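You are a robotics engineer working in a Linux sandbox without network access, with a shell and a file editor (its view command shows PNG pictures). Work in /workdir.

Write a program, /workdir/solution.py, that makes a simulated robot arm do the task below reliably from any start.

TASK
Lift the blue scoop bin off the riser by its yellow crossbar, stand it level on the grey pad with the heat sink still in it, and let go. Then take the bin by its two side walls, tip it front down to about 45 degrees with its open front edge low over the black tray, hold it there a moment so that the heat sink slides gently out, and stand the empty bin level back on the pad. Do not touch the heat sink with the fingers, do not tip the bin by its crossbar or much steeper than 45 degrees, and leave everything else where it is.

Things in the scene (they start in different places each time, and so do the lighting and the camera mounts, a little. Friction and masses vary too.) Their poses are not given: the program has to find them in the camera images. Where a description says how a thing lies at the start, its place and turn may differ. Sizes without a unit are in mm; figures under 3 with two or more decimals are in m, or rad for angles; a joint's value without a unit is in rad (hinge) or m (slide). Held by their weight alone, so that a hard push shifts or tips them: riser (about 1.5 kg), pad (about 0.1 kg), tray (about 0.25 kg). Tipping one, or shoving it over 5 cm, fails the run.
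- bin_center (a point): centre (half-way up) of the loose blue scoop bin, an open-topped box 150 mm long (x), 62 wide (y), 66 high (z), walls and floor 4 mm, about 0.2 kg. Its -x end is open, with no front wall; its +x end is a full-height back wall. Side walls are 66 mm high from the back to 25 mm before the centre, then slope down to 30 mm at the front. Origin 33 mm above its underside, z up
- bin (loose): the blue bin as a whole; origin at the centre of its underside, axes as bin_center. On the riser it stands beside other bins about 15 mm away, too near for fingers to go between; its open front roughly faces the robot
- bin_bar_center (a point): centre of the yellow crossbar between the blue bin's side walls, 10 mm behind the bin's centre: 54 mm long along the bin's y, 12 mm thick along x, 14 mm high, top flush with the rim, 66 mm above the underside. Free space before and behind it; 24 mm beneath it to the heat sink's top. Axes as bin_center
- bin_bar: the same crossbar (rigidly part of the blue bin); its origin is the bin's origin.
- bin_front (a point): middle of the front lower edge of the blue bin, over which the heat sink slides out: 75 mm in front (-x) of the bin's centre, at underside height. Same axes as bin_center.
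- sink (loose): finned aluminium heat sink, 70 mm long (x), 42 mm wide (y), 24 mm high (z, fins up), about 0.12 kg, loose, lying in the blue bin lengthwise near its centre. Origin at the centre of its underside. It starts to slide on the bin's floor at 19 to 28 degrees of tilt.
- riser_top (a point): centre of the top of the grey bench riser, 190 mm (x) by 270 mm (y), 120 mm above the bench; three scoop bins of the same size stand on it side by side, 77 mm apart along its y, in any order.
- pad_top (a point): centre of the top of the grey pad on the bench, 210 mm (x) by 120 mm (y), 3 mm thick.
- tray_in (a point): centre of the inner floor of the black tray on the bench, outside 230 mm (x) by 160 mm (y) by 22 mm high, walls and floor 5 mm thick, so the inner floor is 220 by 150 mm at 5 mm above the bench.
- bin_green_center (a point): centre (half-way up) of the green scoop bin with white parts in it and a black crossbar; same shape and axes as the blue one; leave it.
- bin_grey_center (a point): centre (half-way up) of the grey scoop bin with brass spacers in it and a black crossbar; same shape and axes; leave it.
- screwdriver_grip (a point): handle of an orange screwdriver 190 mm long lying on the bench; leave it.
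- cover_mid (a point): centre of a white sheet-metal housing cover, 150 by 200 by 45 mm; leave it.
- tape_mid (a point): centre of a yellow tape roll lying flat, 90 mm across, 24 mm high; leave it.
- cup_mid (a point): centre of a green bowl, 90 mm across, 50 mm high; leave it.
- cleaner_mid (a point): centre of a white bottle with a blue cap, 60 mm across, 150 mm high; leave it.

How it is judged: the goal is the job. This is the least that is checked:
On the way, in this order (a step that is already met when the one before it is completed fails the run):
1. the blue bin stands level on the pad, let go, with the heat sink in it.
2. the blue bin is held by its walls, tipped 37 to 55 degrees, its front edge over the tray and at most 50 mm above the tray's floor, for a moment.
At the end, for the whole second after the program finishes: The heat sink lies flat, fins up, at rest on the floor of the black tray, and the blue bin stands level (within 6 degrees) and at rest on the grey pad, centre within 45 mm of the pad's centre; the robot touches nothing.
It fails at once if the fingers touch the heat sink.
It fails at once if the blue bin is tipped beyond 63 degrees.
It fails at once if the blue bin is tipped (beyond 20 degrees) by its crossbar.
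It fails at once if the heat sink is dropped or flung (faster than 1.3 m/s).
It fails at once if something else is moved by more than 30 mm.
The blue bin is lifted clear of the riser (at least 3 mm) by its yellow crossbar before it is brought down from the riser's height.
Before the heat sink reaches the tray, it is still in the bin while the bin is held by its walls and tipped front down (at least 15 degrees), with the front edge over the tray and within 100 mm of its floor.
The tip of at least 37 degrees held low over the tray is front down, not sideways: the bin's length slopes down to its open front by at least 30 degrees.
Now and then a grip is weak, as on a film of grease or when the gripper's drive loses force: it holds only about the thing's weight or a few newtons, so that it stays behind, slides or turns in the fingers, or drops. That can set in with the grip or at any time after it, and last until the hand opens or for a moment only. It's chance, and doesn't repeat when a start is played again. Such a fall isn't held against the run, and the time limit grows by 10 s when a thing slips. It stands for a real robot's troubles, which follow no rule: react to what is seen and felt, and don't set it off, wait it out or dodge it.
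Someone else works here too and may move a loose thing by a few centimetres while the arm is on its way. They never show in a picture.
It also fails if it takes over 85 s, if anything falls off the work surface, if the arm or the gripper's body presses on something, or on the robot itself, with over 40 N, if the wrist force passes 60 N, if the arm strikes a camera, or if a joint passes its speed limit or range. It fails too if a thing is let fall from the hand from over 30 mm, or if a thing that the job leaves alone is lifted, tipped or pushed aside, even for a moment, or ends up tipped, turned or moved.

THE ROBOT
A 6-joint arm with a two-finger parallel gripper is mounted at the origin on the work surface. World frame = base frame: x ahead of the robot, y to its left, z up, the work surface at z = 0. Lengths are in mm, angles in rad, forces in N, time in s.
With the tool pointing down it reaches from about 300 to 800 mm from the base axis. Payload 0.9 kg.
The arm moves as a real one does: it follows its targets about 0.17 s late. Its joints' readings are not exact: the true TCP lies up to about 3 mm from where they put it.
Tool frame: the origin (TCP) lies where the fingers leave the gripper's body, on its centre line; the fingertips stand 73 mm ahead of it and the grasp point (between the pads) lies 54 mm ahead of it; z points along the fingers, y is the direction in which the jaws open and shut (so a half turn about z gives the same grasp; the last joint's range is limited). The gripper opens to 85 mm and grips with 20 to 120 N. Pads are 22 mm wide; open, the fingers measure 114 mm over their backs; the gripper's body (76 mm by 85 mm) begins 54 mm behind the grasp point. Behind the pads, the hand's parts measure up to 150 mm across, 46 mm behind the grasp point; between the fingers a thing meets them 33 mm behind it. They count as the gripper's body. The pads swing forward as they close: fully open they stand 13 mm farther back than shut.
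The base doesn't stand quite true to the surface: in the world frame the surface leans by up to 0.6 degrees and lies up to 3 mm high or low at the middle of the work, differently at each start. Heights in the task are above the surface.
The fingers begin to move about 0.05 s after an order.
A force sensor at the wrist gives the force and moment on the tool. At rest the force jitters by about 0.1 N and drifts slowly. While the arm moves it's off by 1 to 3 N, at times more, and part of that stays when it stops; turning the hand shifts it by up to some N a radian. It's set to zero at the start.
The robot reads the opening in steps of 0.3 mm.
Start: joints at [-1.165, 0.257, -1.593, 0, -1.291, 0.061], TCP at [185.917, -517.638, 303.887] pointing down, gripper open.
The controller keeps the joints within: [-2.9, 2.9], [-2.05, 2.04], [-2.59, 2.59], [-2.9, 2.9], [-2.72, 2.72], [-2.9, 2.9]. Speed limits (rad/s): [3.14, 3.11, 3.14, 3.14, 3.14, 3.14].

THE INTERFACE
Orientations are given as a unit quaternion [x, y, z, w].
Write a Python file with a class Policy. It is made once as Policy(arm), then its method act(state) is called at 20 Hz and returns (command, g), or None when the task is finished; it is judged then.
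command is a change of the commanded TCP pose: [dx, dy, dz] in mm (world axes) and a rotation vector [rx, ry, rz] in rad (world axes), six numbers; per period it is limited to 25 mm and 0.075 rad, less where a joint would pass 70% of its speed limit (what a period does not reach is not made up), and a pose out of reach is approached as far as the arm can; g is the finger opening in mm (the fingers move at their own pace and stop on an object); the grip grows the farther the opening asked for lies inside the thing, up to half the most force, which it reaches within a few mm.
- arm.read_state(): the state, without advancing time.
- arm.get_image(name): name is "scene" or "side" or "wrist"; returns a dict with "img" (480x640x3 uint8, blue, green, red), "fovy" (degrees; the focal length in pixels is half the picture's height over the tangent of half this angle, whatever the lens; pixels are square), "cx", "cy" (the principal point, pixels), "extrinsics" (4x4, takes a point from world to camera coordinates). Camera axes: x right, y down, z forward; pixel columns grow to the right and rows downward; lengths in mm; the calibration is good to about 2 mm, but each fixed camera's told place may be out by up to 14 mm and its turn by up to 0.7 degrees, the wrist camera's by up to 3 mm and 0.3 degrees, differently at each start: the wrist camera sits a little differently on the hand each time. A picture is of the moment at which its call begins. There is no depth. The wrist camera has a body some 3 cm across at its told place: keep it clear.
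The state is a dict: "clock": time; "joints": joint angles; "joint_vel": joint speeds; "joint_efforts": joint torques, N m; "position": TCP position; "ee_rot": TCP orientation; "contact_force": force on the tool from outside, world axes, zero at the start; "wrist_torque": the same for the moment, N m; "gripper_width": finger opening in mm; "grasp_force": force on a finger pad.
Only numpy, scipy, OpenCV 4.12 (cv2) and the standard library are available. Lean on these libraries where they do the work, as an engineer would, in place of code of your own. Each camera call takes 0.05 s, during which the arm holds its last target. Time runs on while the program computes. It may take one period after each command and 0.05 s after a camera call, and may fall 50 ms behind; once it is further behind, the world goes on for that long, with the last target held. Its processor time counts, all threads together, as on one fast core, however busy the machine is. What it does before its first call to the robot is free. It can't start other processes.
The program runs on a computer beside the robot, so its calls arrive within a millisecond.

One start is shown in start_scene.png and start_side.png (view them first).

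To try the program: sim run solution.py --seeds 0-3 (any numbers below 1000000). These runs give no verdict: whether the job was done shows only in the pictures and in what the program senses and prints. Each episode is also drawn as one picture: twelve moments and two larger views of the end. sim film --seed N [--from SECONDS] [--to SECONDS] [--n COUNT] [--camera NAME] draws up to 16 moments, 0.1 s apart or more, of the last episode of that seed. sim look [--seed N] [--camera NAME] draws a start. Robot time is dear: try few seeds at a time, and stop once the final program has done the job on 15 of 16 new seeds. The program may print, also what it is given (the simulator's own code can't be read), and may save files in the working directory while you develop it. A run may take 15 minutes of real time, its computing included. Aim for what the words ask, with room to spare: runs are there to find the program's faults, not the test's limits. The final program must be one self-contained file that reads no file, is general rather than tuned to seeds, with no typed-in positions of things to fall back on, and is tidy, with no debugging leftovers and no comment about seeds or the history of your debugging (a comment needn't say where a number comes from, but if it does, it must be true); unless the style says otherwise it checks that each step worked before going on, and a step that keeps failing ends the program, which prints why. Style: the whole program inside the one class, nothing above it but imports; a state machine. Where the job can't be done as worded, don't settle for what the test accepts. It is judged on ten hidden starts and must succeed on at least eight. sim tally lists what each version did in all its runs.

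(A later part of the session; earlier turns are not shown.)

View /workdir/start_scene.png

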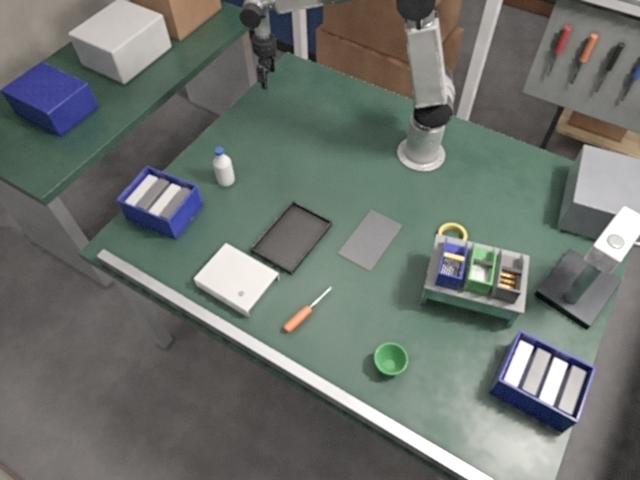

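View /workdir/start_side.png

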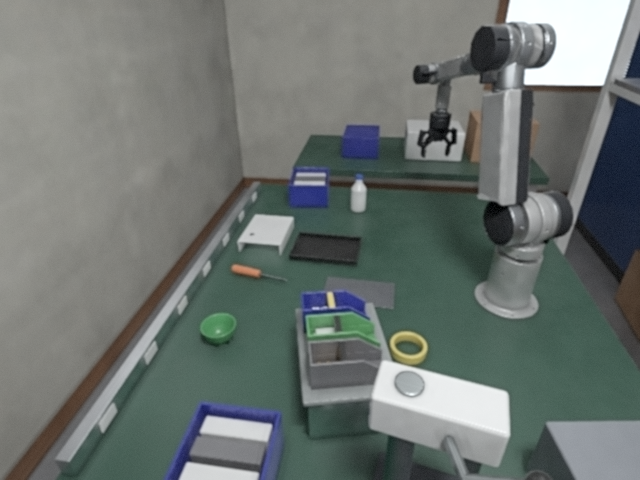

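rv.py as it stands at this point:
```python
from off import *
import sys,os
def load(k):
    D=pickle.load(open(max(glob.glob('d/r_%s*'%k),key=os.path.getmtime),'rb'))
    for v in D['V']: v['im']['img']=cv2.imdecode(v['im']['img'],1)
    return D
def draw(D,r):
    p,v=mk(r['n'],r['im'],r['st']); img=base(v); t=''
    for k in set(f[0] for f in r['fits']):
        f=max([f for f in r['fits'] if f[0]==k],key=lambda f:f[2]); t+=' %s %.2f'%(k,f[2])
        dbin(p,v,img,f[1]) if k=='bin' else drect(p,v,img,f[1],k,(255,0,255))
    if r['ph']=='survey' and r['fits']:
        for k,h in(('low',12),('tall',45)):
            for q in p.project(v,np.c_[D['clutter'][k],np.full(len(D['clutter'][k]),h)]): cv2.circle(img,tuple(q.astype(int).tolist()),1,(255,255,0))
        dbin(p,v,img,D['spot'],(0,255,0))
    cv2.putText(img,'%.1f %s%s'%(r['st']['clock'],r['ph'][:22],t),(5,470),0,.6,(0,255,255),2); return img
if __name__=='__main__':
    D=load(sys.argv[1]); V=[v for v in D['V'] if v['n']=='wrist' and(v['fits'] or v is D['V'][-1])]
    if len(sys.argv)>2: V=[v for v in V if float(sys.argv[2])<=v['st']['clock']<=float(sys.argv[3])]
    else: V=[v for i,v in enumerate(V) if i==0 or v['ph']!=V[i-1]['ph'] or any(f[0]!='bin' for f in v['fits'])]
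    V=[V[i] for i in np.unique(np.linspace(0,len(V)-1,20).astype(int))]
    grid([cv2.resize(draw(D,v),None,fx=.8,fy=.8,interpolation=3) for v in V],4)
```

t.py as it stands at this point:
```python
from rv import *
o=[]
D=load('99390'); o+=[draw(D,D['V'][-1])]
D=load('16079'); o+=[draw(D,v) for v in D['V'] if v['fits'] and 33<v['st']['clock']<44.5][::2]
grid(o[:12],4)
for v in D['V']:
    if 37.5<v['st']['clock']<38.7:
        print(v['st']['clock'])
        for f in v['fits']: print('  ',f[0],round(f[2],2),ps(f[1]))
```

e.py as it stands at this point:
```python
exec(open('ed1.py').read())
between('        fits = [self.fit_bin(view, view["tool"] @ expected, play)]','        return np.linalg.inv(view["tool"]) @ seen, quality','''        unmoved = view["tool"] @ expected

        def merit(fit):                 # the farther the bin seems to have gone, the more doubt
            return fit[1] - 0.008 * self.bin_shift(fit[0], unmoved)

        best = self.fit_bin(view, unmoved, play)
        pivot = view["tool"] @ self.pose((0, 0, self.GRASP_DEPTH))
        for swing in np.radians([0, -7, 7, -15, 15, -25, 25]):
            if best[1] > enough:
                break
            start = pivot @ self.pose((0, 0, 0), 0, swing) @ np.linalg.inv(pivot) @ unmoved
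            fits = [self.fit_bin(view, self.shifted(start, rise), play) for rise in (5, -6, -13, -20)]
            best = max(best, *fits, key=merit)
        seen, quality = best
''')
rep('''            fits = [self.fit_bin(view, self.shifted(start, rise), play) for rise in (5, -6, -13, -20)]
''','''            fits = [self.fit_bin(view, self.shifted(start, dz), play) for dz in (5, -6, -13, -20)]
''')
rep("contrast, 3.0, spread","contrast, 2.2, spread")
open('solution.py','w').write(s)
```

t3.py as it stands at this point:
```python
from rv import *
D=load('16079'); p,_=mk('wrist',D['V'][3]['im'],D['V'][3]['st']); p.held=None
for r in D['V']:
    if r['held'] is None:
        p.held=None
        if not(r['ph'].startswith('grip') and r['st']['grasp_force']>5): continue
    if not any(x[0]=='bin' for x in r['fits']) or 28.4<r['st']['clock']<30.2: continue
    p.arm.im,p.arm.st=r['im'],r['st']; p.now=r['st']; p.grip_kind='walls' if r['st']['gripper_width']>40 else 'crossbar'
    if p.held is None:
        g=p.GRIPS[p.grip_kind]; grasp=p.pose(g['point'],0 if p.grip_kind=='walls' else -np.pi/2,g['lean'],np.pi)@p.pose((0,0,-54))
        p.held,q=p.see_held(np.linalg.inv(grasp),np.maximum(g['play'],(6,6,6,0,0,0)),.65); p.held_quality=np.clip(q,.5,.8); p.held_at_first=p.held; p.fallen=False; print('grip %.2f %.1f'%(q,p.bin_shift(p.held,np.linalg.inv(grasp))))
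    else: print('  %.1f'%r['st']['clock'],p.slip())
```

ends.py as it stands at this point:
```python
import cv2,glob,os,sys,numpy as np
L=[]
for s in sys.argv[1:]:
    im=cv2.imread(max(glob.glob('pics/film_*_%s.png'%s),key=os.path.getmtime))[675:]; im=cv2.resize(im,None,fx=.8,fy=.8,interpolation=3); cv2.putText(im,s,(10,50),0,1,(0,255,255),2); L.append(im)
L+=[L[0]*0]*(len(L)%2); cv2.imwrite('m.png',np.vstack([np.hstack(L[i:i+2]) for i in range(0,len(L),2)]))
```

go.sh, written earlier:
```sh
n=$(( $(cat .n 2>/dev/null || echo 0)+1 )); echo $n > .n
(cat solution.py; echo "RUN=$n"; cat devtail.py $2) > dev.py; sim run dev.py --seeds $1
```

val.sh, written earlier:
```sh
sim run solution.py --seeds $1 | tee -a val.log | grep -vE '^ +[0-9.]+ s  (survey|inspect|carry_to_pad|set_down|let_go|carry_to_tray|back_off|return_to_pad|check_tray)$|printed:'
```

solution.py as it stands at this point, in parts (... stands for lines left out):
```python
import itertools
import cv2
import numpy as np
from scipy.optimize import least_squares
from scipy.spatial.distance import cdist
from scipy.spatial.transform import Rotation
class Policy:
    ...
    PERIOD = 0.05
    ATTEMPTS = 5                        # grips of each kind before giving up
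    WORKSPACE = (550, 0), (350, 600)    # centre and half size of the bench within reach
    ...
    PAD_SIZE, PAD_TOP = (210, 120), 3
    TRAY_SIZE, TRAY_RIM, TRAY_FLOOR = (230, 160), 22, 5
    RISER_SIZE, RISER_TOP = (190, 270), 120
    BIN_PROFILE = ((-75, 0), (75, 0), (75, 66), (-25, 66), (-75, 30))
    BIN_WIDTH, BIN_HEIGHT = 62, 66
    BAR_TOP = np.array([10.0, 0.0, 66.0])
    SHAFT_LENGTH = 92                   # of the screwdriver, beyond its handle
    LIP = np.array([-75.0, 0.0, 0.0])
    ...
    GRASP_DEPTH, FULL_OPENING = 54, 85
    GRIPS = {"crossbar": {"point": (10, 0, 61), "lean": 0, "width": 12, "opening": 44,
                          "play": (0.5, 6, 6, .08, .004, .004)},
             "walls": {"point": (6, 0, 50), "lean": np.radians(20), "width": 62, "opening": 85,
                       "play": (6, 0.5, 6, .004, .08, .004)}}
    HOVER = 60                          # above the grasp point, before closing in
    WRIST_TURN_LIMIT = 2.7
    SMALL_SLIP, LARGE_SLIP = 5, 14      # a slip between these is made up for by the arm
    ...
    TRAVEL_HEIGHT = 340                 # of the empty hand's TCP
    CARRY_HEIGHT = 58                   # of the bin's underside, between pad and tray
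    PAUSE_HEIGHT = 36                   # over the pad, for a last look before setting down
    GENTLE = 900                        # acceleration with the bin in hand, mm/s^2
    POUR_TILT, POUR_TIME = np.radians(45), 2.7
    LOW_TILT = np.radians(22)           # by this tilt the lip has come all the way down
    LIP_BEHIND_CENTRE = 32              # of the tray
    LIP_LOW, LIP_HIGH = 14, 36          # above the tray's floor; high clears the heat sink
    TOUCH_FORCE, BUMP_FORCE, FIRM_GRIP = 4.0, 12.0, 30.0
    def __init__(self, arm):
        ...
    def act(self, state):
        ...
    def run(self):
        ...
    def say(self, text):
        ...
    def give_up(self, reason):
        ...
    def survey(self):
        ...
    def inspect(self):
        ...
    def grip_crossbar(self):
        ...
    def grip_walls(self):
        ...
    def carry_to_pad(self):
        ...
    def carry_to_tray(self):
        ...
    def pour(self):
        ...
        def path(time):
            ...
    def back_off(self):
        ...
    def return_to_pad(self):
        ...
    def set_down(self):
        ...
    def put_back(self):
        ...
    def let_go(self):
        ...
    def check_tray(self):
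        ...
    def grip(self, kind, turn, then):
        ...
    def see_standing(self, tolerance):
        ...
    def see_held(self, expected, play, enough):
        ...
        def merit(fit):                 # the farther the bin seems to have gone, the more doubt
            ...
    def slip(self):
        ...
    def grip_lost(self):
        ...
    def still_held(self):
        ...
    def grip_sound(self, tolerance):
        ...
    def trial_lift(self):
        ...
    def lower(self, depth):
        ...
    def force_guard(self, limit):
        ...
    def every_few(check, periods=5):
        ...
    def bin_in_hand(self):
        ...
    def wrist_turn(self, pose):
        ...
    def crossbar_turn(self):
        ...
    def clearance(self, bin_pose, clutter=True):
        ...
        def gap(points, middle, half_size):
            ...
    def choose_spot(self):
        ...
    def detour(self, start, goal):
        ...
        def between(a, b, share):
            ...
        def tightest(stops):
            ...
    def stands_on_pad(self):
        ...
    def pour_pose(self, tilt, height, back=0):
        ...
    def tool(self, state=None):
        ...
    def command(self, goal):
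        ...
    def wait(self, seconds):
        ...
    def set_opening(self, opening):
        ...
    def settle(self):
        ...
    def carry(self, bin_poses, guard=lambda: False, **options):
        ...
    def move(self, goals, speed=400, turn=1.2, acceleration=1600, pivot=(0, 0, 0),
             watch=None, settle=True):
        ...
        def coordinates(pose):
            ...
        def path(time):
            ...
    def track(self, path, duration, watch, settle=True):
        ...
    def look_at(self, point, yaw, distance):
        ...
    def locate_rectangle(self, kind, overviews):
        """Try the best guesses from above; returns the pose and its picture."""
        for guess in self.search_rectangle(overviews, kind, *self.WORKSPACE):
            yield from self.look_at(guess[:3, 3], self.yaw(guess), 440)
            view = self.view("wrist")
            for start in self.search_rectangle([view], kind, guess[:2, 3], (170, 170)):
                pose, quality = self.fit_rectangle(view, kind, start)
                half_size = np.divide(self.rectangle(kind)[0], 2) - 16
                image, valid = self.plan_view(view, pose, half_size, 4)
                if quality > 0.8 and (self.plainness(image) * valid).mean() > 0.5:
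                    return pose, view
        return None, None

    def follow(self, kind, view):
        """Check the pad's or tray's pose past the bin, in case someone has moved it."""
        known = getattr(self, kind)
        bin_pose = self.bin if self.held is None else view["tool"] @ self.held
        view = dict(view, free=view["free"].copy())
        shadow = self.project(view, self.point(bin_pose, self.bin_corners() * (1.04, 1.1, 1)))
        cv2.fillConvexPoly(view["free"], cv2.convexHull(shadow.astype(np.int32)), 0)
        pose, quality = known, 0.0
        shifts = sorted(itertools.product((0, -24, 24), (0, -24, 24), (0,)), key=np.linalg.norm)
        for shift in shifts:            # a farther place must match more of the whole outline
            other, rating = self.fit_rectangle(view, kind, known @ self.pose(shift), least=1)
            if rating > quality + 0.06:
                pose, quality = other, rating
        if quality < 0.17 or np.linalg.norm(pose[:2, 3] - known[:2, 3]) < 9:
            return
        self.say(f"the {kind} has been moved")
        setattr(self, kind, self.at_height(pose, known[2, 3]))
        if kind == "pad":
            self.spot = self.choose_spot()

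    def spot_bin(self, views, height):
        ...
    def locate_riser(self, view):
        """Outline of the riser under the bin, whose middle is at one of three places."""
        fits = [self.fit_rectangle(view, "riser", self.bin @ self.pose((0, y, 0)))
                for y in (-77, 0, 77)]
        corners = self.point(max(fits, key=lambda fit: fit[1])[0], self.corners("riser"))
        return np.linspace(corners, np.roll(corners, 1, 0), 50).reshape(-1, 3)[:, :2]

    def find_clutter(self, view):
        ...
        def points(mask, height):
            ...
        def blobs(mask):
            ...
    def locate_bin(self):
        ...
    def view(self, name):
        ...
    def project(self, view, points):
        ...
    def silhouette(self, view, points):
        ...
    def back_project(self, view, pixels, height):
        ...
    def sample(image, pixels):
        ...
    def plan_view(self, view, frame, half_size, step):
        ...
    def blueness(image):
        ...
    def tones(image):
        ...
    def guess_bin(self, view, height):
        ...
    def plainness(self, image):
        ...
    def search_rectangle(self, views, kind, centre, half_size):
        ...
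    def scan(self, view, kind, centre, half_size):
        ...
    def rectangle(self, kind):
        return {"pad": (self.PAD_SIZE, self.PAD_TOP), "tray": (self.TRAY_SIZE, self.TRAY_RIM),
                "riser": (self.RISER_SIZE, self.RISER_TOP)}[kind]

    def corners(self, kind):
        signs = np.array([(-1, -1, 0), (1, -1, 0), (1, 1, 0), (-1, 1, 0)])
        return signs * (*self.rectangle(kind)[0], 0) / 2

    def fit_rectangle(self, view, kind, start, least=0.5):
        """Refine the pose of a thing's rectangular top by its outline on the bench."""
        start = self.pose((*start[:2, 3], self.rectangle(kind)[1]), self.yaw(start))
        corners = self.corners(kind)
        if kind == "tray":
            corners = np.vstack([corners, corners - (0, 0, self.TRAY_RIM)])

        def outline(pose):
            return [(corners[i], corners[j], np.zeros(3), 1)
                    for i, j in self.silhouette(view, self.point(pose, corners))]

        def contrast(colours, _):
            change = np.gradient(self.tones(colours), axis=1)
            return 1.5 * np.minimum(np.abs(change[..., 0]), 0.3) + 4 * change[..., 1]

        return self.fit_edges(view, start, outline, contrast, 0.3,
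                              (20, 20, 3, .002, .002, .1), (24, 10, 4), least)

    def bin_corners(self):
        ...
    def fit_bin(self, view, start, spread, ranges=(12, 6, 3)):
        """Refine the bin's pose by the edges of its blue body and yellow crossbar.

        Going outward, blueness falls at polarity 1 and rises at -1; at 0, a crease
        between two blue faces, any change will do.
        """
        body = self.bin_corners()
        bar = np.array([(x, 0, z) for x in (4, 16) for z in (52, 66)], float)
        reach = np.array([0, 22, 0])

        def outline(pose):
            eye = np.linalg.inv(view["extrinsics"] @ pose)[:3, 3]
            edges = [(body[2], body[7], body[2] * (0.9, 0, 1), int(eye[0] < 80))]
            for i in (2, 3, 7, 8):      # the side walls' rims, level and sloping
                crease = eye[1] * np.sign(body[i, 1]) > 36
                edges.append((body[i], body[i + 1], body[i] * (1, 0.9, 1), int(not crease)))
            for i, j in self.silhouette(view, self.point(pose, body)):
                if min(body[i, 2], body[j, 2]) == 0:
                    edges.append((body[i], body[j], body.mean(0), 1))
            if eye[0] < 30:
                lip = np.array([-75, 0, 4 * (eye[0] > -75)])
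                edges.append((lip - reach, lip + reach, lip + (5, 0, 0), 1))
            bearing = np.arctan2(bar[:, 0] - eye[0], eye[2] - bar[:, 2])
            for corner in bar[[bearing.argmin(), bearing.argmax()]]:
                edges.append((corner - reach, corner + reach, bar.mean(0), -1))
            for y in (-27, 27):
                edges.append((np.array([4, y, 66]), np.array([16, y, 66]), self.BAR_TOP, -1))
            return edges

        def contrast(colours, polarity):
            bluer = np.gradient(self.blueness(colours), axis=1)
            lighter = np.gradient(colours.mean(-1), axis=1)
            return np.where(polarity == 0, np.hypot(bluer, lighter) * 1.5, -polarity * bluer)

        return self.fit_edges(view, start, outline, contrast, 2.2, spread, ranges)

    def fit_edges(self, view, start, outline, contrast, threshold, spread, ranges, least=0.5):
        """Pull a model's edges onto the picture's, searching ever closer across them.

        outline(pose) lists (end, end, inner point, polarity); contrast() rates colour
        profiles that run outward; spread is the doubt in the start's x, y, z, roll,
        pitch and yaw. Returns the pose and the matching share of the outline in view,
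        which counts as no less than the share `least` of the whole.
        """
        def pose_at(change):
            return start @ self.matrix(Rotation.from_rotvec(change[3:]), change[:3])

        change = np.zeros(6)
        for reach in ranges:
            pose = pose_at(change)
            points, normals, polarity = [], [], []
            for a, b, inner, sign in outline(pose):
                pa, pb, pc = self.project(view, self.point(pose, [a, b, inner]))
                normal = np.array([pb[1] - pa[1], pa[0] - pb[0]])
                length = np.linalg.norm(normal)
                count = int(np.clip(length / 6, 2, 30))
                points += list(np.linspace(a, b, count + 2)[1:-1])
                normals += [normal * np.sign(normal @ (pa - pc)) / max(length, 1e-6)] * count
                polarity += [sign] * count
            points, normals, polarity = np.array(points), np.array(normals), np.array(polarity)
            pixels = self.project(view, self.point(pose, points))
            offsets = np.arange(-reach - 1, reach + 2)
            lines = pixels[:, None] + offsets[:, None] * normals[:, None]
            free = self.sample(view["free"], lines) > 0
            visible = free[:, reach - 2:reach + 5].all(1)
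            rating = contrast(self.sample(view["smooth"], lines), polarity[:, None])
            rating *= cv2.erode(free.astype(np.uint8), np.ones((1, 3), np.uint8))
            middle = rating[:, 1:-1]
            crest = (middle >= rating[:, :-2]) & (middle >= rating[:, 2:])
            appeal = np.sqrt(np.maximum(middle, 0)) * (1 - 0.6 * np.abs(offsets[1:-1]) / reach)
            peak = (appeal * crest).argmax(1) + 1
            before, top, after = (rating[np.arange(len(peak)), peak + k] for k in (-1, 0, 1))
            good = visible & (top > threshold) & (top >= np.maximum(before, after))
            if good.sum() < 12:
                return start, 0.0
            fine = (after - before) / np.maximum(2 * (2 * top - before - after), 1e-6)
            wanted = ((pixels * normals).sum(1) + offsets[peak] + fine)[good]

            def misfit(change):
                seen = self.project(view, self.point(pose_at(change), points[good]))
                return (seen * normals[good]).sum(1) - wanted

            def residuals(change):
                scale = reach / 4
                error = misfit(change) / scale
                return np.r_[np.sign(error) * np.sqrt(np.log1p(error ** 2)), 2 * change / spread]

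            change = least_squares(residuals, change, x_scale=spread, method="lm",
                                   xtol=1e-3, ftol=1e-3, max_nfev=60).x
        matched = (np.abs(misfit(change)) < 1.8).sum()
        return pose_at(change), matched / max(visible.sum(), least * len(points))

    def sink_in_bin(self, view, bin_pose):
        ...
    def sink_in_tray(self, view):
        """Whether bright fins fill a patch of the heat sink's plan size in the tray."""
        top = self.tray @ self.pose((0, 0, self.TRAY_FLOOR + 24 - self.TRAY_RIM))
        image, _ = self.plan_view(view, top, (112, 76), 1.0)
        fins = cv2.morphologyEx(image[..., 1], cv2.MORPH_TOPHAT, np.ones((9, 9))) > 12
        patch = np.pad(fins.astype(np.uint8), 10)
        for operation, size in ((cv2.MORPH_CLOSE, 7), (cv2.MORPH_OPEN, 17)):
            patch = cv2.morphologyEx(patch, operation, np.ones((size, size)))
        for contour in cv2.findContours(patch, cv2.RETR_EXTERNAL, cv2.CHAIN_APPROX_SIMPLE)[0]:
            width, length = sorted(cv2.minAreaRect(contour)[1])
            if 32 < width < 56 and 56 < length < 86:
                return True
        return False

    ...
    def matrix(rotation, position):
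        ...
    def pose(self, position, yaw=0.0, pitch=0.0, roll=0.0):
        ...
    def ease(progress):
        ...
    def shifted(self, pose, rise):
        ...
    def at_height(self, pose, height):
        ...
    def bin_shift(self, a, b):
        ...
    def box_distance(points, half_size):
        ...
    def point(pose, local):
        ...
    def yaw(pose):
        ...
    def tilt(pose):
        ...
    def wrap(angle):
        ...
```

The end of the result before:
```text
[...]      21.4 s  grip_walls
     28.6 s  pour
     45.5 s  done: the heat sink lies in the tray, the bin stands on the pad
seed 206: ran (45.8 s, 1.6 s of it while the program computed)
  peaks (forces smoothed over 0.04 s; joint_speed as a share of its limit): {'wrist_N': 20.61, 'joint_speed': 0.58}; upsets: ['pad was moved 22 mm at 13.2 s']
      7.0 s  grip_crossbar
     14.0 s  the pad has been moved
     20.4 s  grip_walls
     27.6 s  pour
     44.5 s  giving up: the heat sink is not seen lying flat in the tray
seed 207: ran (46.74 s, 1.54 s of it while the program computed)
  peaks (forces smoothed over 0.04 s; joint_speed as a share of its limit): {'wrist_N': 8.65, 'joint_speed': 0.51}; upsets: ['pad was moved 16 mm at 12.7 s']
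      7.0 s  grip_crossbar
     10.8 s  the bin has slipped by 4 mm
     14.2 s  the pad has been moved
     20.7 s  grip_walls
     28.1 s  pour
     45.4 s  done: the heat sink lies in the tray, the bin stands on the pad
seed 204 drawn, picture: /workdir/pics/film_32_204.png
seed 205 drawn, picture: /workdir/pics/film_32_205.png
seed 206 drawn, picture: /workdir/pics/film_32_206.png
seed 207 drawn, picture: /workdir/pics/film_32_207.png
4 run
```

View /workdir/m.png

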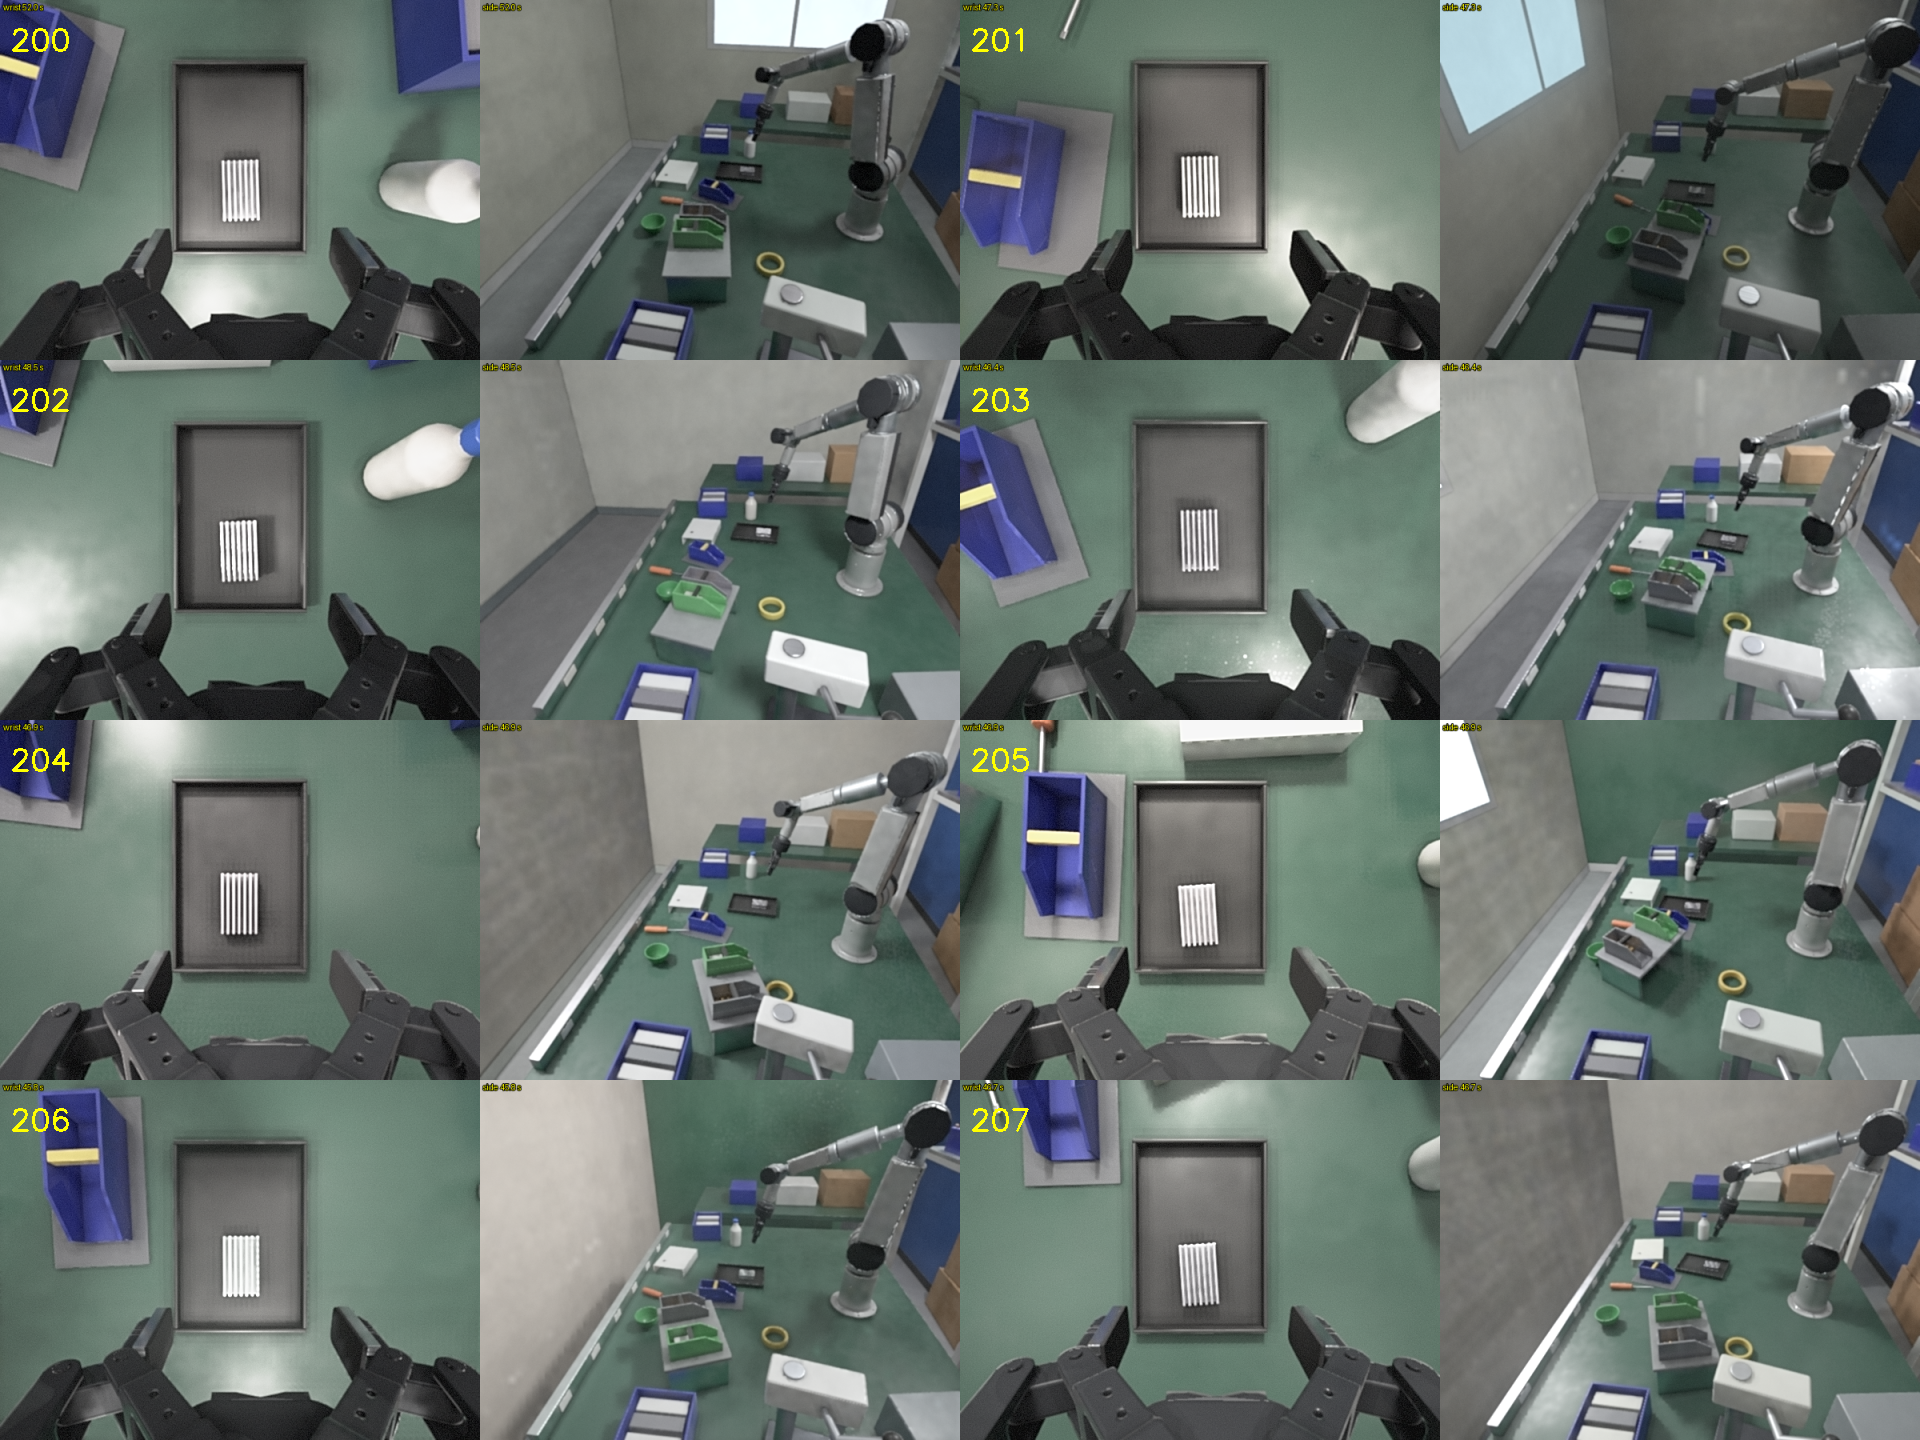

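```bash
cd /workdir; rm d/r_*; bash go.sh 201,206 | grep -E "seed|pad|rec|giving|done"; cat > t.py <<'E'
from rv import *
o=[]
for f in sorted(glob.glob('d/r_*')):
    D=load(f[4:]); v=[v for v in D['V'] if v['ph']=='set_down' and any(x[0]=='pad' for x in v['fits'])][-1]; o.append(draw(D,v))
    for x in v['fits']: print(x[0],round(x[2],2),ps(x[1])[:4],ps(x[3])[:2])
    p,v=mk('wrist',D['V'][-1]['im'],D['V'][-1]['st']); im,_=p.plan_view(v,D['tray']@p.pose((0,0,7)),(112,76),1.0); print(im[70,50:104,1].round()); o.append(v['img'])
grid(o,2)
E
python3 t.py
```

View /workdir/m.png

```text
seed 201: ran (47.28 s, 2.08 s of it while the program computed)
       pad [471.1  57.9   1.2 -10.3  -0.    0. ] spot [ 0.  0.  0. -0.  0.  0.] clear 50
     11.0 s  carry_to_pad
     35.9 s  return_to_pad
     38.0 s  the pad has been moved
       pad [475.8  84.9   1.2 -11.8   0.    0. ] spot [-0.  0.  0. -0.  0.  0.] clear 49
     43.6 s  the pad has been moved
       pad [470.3  57.8   1.2 -10.3  -0.    0. ] spot [ 0.  0.  0. -0.  0.  0.] clear 50
     45.9 s  done: the heat sink lies in the tray, the bin stands on the pad
    rec r_47239_15
seed 206: ran (46.98 s, 2.38 s of it while the program computed)
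  peaks (forces smoothed over 0.04 s; joint_speed as a share of its limit): {'wrist_N': 20.8, 'joint_speed': 0.58}; upsets: ['pad was moved 22 mm at 13.8 s']
       pad [557.2  -8.8   1.3  -0.4  -0.   -0. ] spot [ 0.  0.  0. -0.  0. -0.] clear 47
     10.6 s  carry_to_pad
     14.5 s  the pad has been moved
       pad [547.5  10.1   1.3  -0.4  -0.    0. ] spot [ 0.  0. -0.  0.  0.  0.] clear 66
     36.2 s  return_to_pad
     45.6 s  giving up: the heat sink is not seen lying flat in the tray
    rec r_92578_15
seed 201 drawn, picture: /workdir/pics/film_34_201.png
seed 206 drawn, picture: /workdir/pics/film_34_206.png
pad 0.15 [471.39  56.96  -0.63 -10.31] [471.14  57.9 ]
pad 0.15 [465.82  33.26   3.02  -9.77] [466.83  34.29]
pad 0.24 [475.82  84.94   3.04 -11.77] [475.45  81.51]
pad 0.0 [447.53  62.2    3.   -10.34] [447.53  62.2 ]
pad 0.15 [495.02  52.6   -0.68 -10.32] [494.75  53.59]
pad 0.0 [443.22  38.59   3.   -10.34] [443.22  38.59]
pad 0.11 [452.71  89.97   3.04 -11.88] [451.84  85.81]
pad 0.0 [490.44  29.98   3.   -10.34] [490.44  29.98]
pad 0.14 [499.7   80.15   3.03 -12.09] [499.06  77.2 ]
[111. 106. 101. 116. 170. 226. 247. 227. 179. 147. 163. 209. 244. 245. 211. 164. 156. 194. 235. 249. 233. 184. 138. 143. 193. 238. 245. 211. 162. 144. 172.
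 220. 246. 231. 180. 129. 132. 186. 236. 247. 217. 166. 139. 165. 216. 245. 229. 168.  92.  52.  48.  52.  55.  60.]
pad 0.15 [548.04  11.76  -0.73  -0.18] [547.53  10.08]
pad 0.0 [547.35 -13.92   3.    -0.43] [547.35 -13.92]
pad 0.0 [547.71  34.08   3.    -0.43] [547.71  34.08]
pad 0.0 [523.53  10.26   3.    -0.43] [523.53  10.26]
pad 0.15 [571.88  11.77  -0.69  -0.23] [571.53   9.91]
pad 0.0 [523.35 -13.74   3.    -0.43] [523.35 -13.74]
pad 0.0 [523.71  34.26   3.    -0.43] [523.71  34.26]
pad 0.0 [571.35 -14.09   3.    -0.43] [571.35 -14.09]
pad 0.0 [571.71  33.9    3.    -0.43] [571.71  33.9 ]
[102. 107. 142. 202. 243. 246. 235. 227. 229. 237. 245. 246. 241. 236. 234. 235. 241. 247. 243. 231. 224. 227. 236. 245. 246. 239. 231. 227. 228. 236. 246.
 242. 225. 209. 211. 229. 246. 249. 236. 218. 211. 220. 238. 248. 233. 178. 116.  92.  94. 100. 103. 105. 106. 107.]
```

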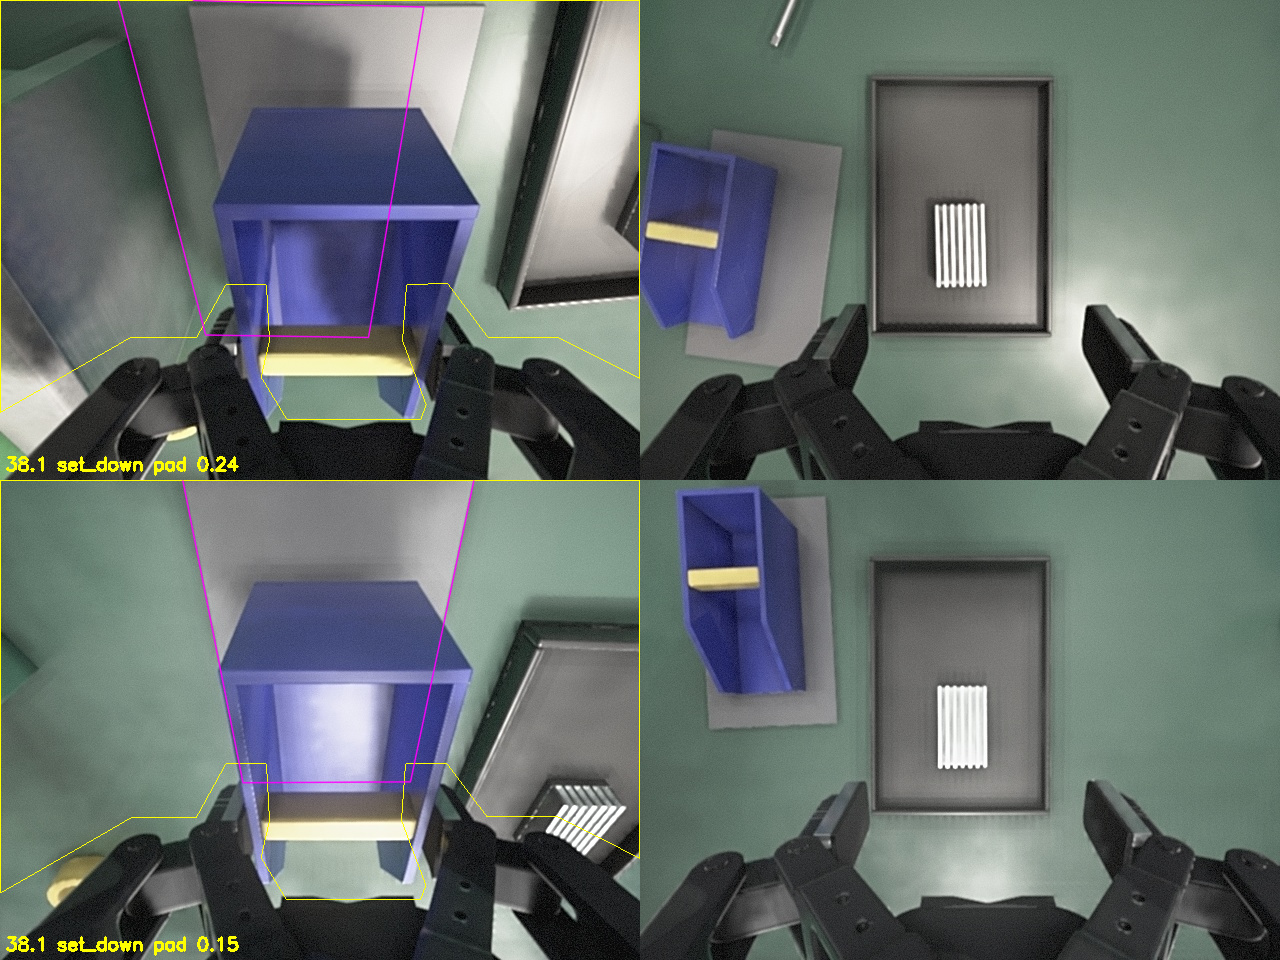

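```bash
cd /workdir; cat > e.py <<'E'
exec(open('ed1.py').read())
rep('''        fins = cv2.morphologyEx(image[..., 1], cv2.MORPH_TOPHAT, np.ones((9, 9))) > 12
''','''        ridges = cv2.morphologyEx(image[..., 1], cv2.MORPH_TOPHAT, np.ones((9, 9)))
        fins = ridges > np.where(image[..., 1] > 215, 4, 12)    # glare flattens the ridges
''')
rep("threshold, spread, ranges, least=0.5):","threshold, spread, ranges):")
rep('''Returns the pose and the matching share of the outline in view,
        which counts as no less than the share `least` of the whole.
''','''Returns the pose and the shares of the outline that match and
        that are in view.
''')
rep("return start, 0.0\n","return start, 0.0, 1.0\n")
rep('''        matched = (np.abs(misfit(change)) < 1.8).sum()
        return pose_at(change), matched / max(visible.sum(), least * len(points))
''','''        return pose_at(change), (np.abs(misfit(change)) < 1.8).sum() / len(points), visible.mean()
''')
rep('''        return self.fit_edges(view, start, outline, contrast, 2.2, spread, ranges)
''','''        pose, matched, in_view = self.fit_edges(view, start, outline, contrast, 2.2, spread, ranges)
        return pose, matched / max(in_view, 0.5)
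''')
rep("def fit_rectangle(self, view, kind, start, least=0.5):","def fit_rectangle(self, view, kind, start):")
rep("(24, 10, 4), least)","(24, 10, 4))")
rep("pose, quality = self.fit_rectangle(view, kind, start)","pose, matched, in_view = self.fit_rectangle(view, kind, start)")
rep("                if quality > 0.8 and (self.plainness(image) * valid).mean() > 0.5:\n","                plain = (self.plainness(image) * valid).mean() > 0.5\n                if plain and matched > 0.8 * max(in_view, 0.5):\n")
between('        pose, quality = known, 0.0','            return\n        self.say(f"the {kind}','''        pose, most = known, 0.0
        shifts = sorted(itertools.product((0, -24, 24), (0, -24, 24), (0,)), key=np.linalg.norm)
        for shift in shifts:            # a farther place must match clearly more of the outline
            other, matched, in_view = self.fit_rectangle(view, kind, known @ self.pose(shift))
            if matched > most + 0.06:
                pose, most = other if matched > 0.75 * in_view else known, matched
        if most < 0.17 or np.linalg.norm(pose[:2, 3] - known[:2, 3]) < 9:
''')
rep("                pose, most = other if matched > 0.75 * in_view else known, matched\n","                pose, most = (other if matched > 0.75 * in_view else pose), matched\n")
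rep("corners = self.point(max(fits, key=lambda fit: fit[1])[0], self.corners(\"riser\"))","pose = max(fits, key=lambda fit: fit[1] / max(fit[2], 0.5))[0]\n        corners = self.point(pose, self.corners(\"riser\"))")
open('solution.py','w').write(s)
E
python3 e.py; awk 'length>100' solution.py; cat > t3.py <<'E'
from rv import *
for f in sorted(glob.glob('d/r_*')):
    D=load(f[4:])
    p,v=mk('wrist',D['V'][-1]['im'],D['V'][-1]['st']); p.tray=D['tray']; print(f,' tray',p.sink_in_tray(v))
    for r in D['V']:
        F=[x for x in r['fits'] if x[0] in('pad','tray')]
        if not F or r['ph']=='survey': continue
        p,v=mk('wrist',r['im'],r['st']); k=F[0][0]; setattr(p,k,F[0][3]); p.held=r['held']; p.choose_spot=lambda:0
        if p.held is None: p.bin=max([x for x in r['fits'] if x[0]=='bin'],key=lambda x:x[2])[1]
        Q=[]; o=p.fit_rectangle
        def g(*a,**kw): x=o(*a,**kw); Q.append('%.2f/%.2f'%x[1:]); return x
        p.fit_rectangle=g; p.follow(k,v); print('  %.1f'%r['st']['clock'],r['ph'][:10],k,*Q,(getattr(p,k)-F[0][3])[:2,3])
E
python3 t3.py
```

```text
d/r_47239_15.pk  tray True
  14.8 set_down pad 0.42/0.42 0.27/0.57 0.00/1.00 0.25/0.57 0.23/0.46 0.17/0.61 0.00/1.00 0.23/0.58 0.00/1.00 [0. 0.]
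  21.0 inspect pad 1.00/1.00 0.38/0.74 0.43/0.64 1.00/1.00 0.50/0.86 0.39/0.74 0.17/0.49 0.15/0.64 0.15/0.57 [0. 0.]
  27.1 carry_to_t tray 0.49/0.52 0.25/0.52 0.27/0.54 0.22/0.48 0.23/0.27 0.00/1.00 0.00/1.00 0.00/1.00 0.00/1.00 [0. 0.]
  38.1 set_down pad 0.15/0.15 0.15/0.26 0.23/0.39 0.00/1.00 0.15/0.15 0.00/1.00 0.18/0.50 0.00/1.00 0.15/0.28 [0. 0.]
 43.7 s  the pad has been moved
  43.7 inspect pad 0.35/1.00 0.74/0.74 0.43/0.71 0.00/1.00 0.00/1.00 0.64/0.72 0.15/0.57 0.74/0.74 0.17/0.63 [ -5.6  -27.11]
d/r_92578_15.pk  tray True
 14.6 s  the pad has been moved
  14.6 set_down pad 0.17/0.47 0.25/0.52 0.34/0.34 0.15/0.46 0.00/1.00 0.26/0.53 0.34/0.34 0.13/0.56 0.22/0.37 [-9.7  19.04]
  21.1 inspect pad 1.00/1.00 0.50/0.74 1.00/1.00 0.52/0.85 0.53/0.86 0.23/0.66 0.00/1.00 0.20/0.74 0.58/1.00 [0. 0.]
  27.3 the bin ha tray 0.46/0.52 0.19/0.52 0.25/0.54 0.21/0.48 0.24/0.27 0.00/1.00 0.00/1.00 0.00/1.00 0.09/0.28 [0. 0.]
  38.1 set_down pad 0.15/0.15 0.00/1.00 0.00/1.00 0.00/1.00 0.15/0.15 0.00/1.00 0.00/1.00 0.00/1.00 0.00/1.00 [0. 0.]
  43.5 inspect pad 0.98/1.00 0.51/0.73 0.98/1.00 0.52/0.85 0.97/1.00 0.18/0.65 0.00/1.00 0.14/0.63 0.00/1.00 [0. 0.]
```

```bash
cd /workdir; cat > e.py <<'E'
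exec(open('ed1.py').read())
between('        pose, most = known, 0.0','            return\n        self.say(f"the {kind}','''        shifts = sorted(itertools.product((0, -24, 24), (0, -24, 24), (0,)), key=np.linalg.norm)
        fits = [self.fit_rectangle(view, kind, known @ self.pose(shift)) for shift in shifts]
        pose, needed = known, 0.17
        for fit, (other, matched, in_view) in enumerate(fits):
            trusted = matched > max(needed, 0.75 * in_view)
            if trusted:
                pose = other
            if trusted or fit == 0:     # a farther place must match more of the outline
                needed = max(needed, matched + 0.04)
        if np.linalg.norm(pose[:2, 3] - known[:2, 3]) < 9:
''')
s=s.replace("for fit, (other, matched, in_view)","for rank, (other, matched, in_view)").replace("if trusted or fit == 0:     #","if trusted or rank == 0:    #")
open('solution.py','w').write(s)
E
python3 e.py; python3 t3.py | cut -c1-24,112-; md5sum solution.py; : > val.log; bash val.sh 300-303; bash val.sh 304-307; python3 ends.py $(seq 300 307)
```

View /workdir/m.png

```text
d/r_47239_15.pk  tray Tr
  14.8 set_down pad 0.420. 0.]
  21.0 inspect pad 1.00/. 0.]
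  27.1 carry_to_t tray 00 [0. 0.]
  38.1 set_down pad 0.150. 0.]
 43.7 s  the pad has bee
  43.7 inspect pad 0.35/-5.6  -27.11]
d/r_92578_15.pk  tray Tr
 14.6 s  the pad has bee
  14.6 set_down pad 0.17-9.7  19.04]
  21.1 inspect pad 1.00/. 0.]
  27.3 the bin ha tray 08 [0. 0.]
  38.1 set_down pad 0.150. 0.]
  43.5 inspect pad 0.98/. 0.]
f102c65edf2d596f5b44d04ed48cfae5  solution.py
seed 300: ran (57.19 s, 1.54 s of it while the program computed)
  peaks (forces smoothed over 0.04 s; joint_speed as a share of its limit): {'wrist_N': 24.19, 'joint_speed': 0.54}; upsets: ['pad was moved 15 mm at 22.7 s']
      8.0 s  grip_crossbar
     11.8 s  the bin has slipped by 12 mm
     11.8 s  the grip is not to be trusted
     11.8 s  put_back
     12.6 s  grip_crossbar
     16.0 s  the bin has slipped by 12 mm
     16.0 s  the grip is not to be trusted
     16.0 s  put_back
     16.8 s  grip_crossbar
     20.2 s  the bin has slipped by 3 mm
     23.6 s  the pad has been moved
     29.9 s  grip_walls
     37.8 s  pour
     55.8 s  done: the heat sink lies in the tray, the bin stands on the pad
seed 301: ran (49.08 s, 1.38 s of it while the program computed)
  peaks (forces smoothed over 0.04 s; joint_speed as a share of its limit): {'wrist_N': 18.43, 'joint_speed': 0.66}; upsets: ['pad was moved 23 mm at 14.1 s']
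      8.0 s  grip_crossbar
     15.2 s  the pad has been moved
     21.5 s  grip_walls
     29.5 s  pour
     47.7 s  done: the heat sink lies in the tray, the bin stands on the pad
seed 302: ran (46.42 s, 1.32 s of it while the program computed)
  peaks (forces smoothed over 0.04 s; joint_speed as a share of its limit): {'wrist_N': 20.28, 'joint_speed': 0.64}; upsets: ['pad was moved 35 mm at 13.2 s']
      7.2 s  grip_crossbar
     14.4 s  the pad has been moved
     20.9 s  grip_walls
     28.2 s  pour
     45.1 s  done: the heat sink lies in the tray, the bin stands on the pad
seed 303: ran (50.36 s, 1.26 s of it while the program computed)
  peaks (forces smoothed over 0.04 s; joint_speed as a share of its limit): {'wrist_N': 18.05, 'joint_speed': 0.5}
      7.0 s  grip_crossbar
     10.8 s  the bin has slipped by 11 mm
     10.8 s  the grip is not to be trusted
     10.8 s  put_back
     10.8 s  the bin has slipped by 3 mm
     11.6 s  grip_crossbar
     24.4 s  grip_walls
     28.6 s  the bin has slipped by 3 mm
     31.9 s  pour
     49.0 s  done: the heat sink lies in the tray, the bin stands on the pad
seed 300 drawn, picture: /workdir/pics/film_38_300.png
seed 301 drawn, picture: /workdir/pics/film_38_301.png
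seed 302 drawn, picture: /workdir/pics/film_38_302.png
seed 303 drawn, picture: /workdir/pics/film_38_303.png
4 run
seed 304: ran (46.68 s, 1.32 s of it while the program computed)
  peaks (forces smoothed over 0.04 s; joint_speed as a share of its limit): {'wrist_N': 19.3, 'joint_speed': 0.58}
      7.1 s  grip_crossbar
     20.7 s  grip_walls
     28.0 s  pour
     45.3 s  done: the heat sink lies in the tray, the bin stands on the pad
seed 305: ran (47.13 s, 1.68 s of it while the program computed)
  peaks (forces smoothed over 0.04 s; joint_speed as a share of its limit): {'wrist_N': 22.76, 'joint_speed': 0.59}; upsets: ['pad was moved 32 mm at 5.1 s']
      7.6 s  grip_crossbar
     14.8 s  the pad has been moved
     21.3 s  grip_walls
     28.7 s  pour
     45.8 s  done: the heat sink lies in the tray, the bin stands on the pad
seed 306: ran (50.79 s, 1.44 s of it while the program computed)
  peaks (forces smoothed over 0.04 s; joint_speed as a share of its limit): {'wrist_N': 23.94, 'joint_speed': 0.54}; upsets: ['pad was moved 31 mm at 4.6 s']
      7.0 s  grip_crossbar
     10.7 s  the bin has slipped by 12 mm
     10.7 s  the grip is not to be trusted
     10.7 s  put_back
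     11.5 s  grip_crossbar
     24.3 s  grip_walls
     31.9 s  pour
     49.4 s  done: the heat sink lies in the tray, the bin stands on the pad
seed 307: ran (46.35 s, 1.45 s of it while the program computed)
  peaks (forces smoothed over 0.04 s; joint_speed as a share of its limit): {'wrist_N': 17.47, 'joint_speed': 0.5}
      7.3 s  grip_crossbar
     20.6 s  grip_walls
     27.9 s  pour
     45.0 s  done: the heat sink lies in the tray, the bin stands on the pad
seed 304 drawn, picture: /workdir/pics/film_42_304.png
seed 305 drawn, picture: /workdir/pics/film_42_305.png
seed 306 drawn, picture: /workdir/pics/film_42_306.png
seed 307 drawn, picture: /workdir/pics/film_42_307.png
4 run
```

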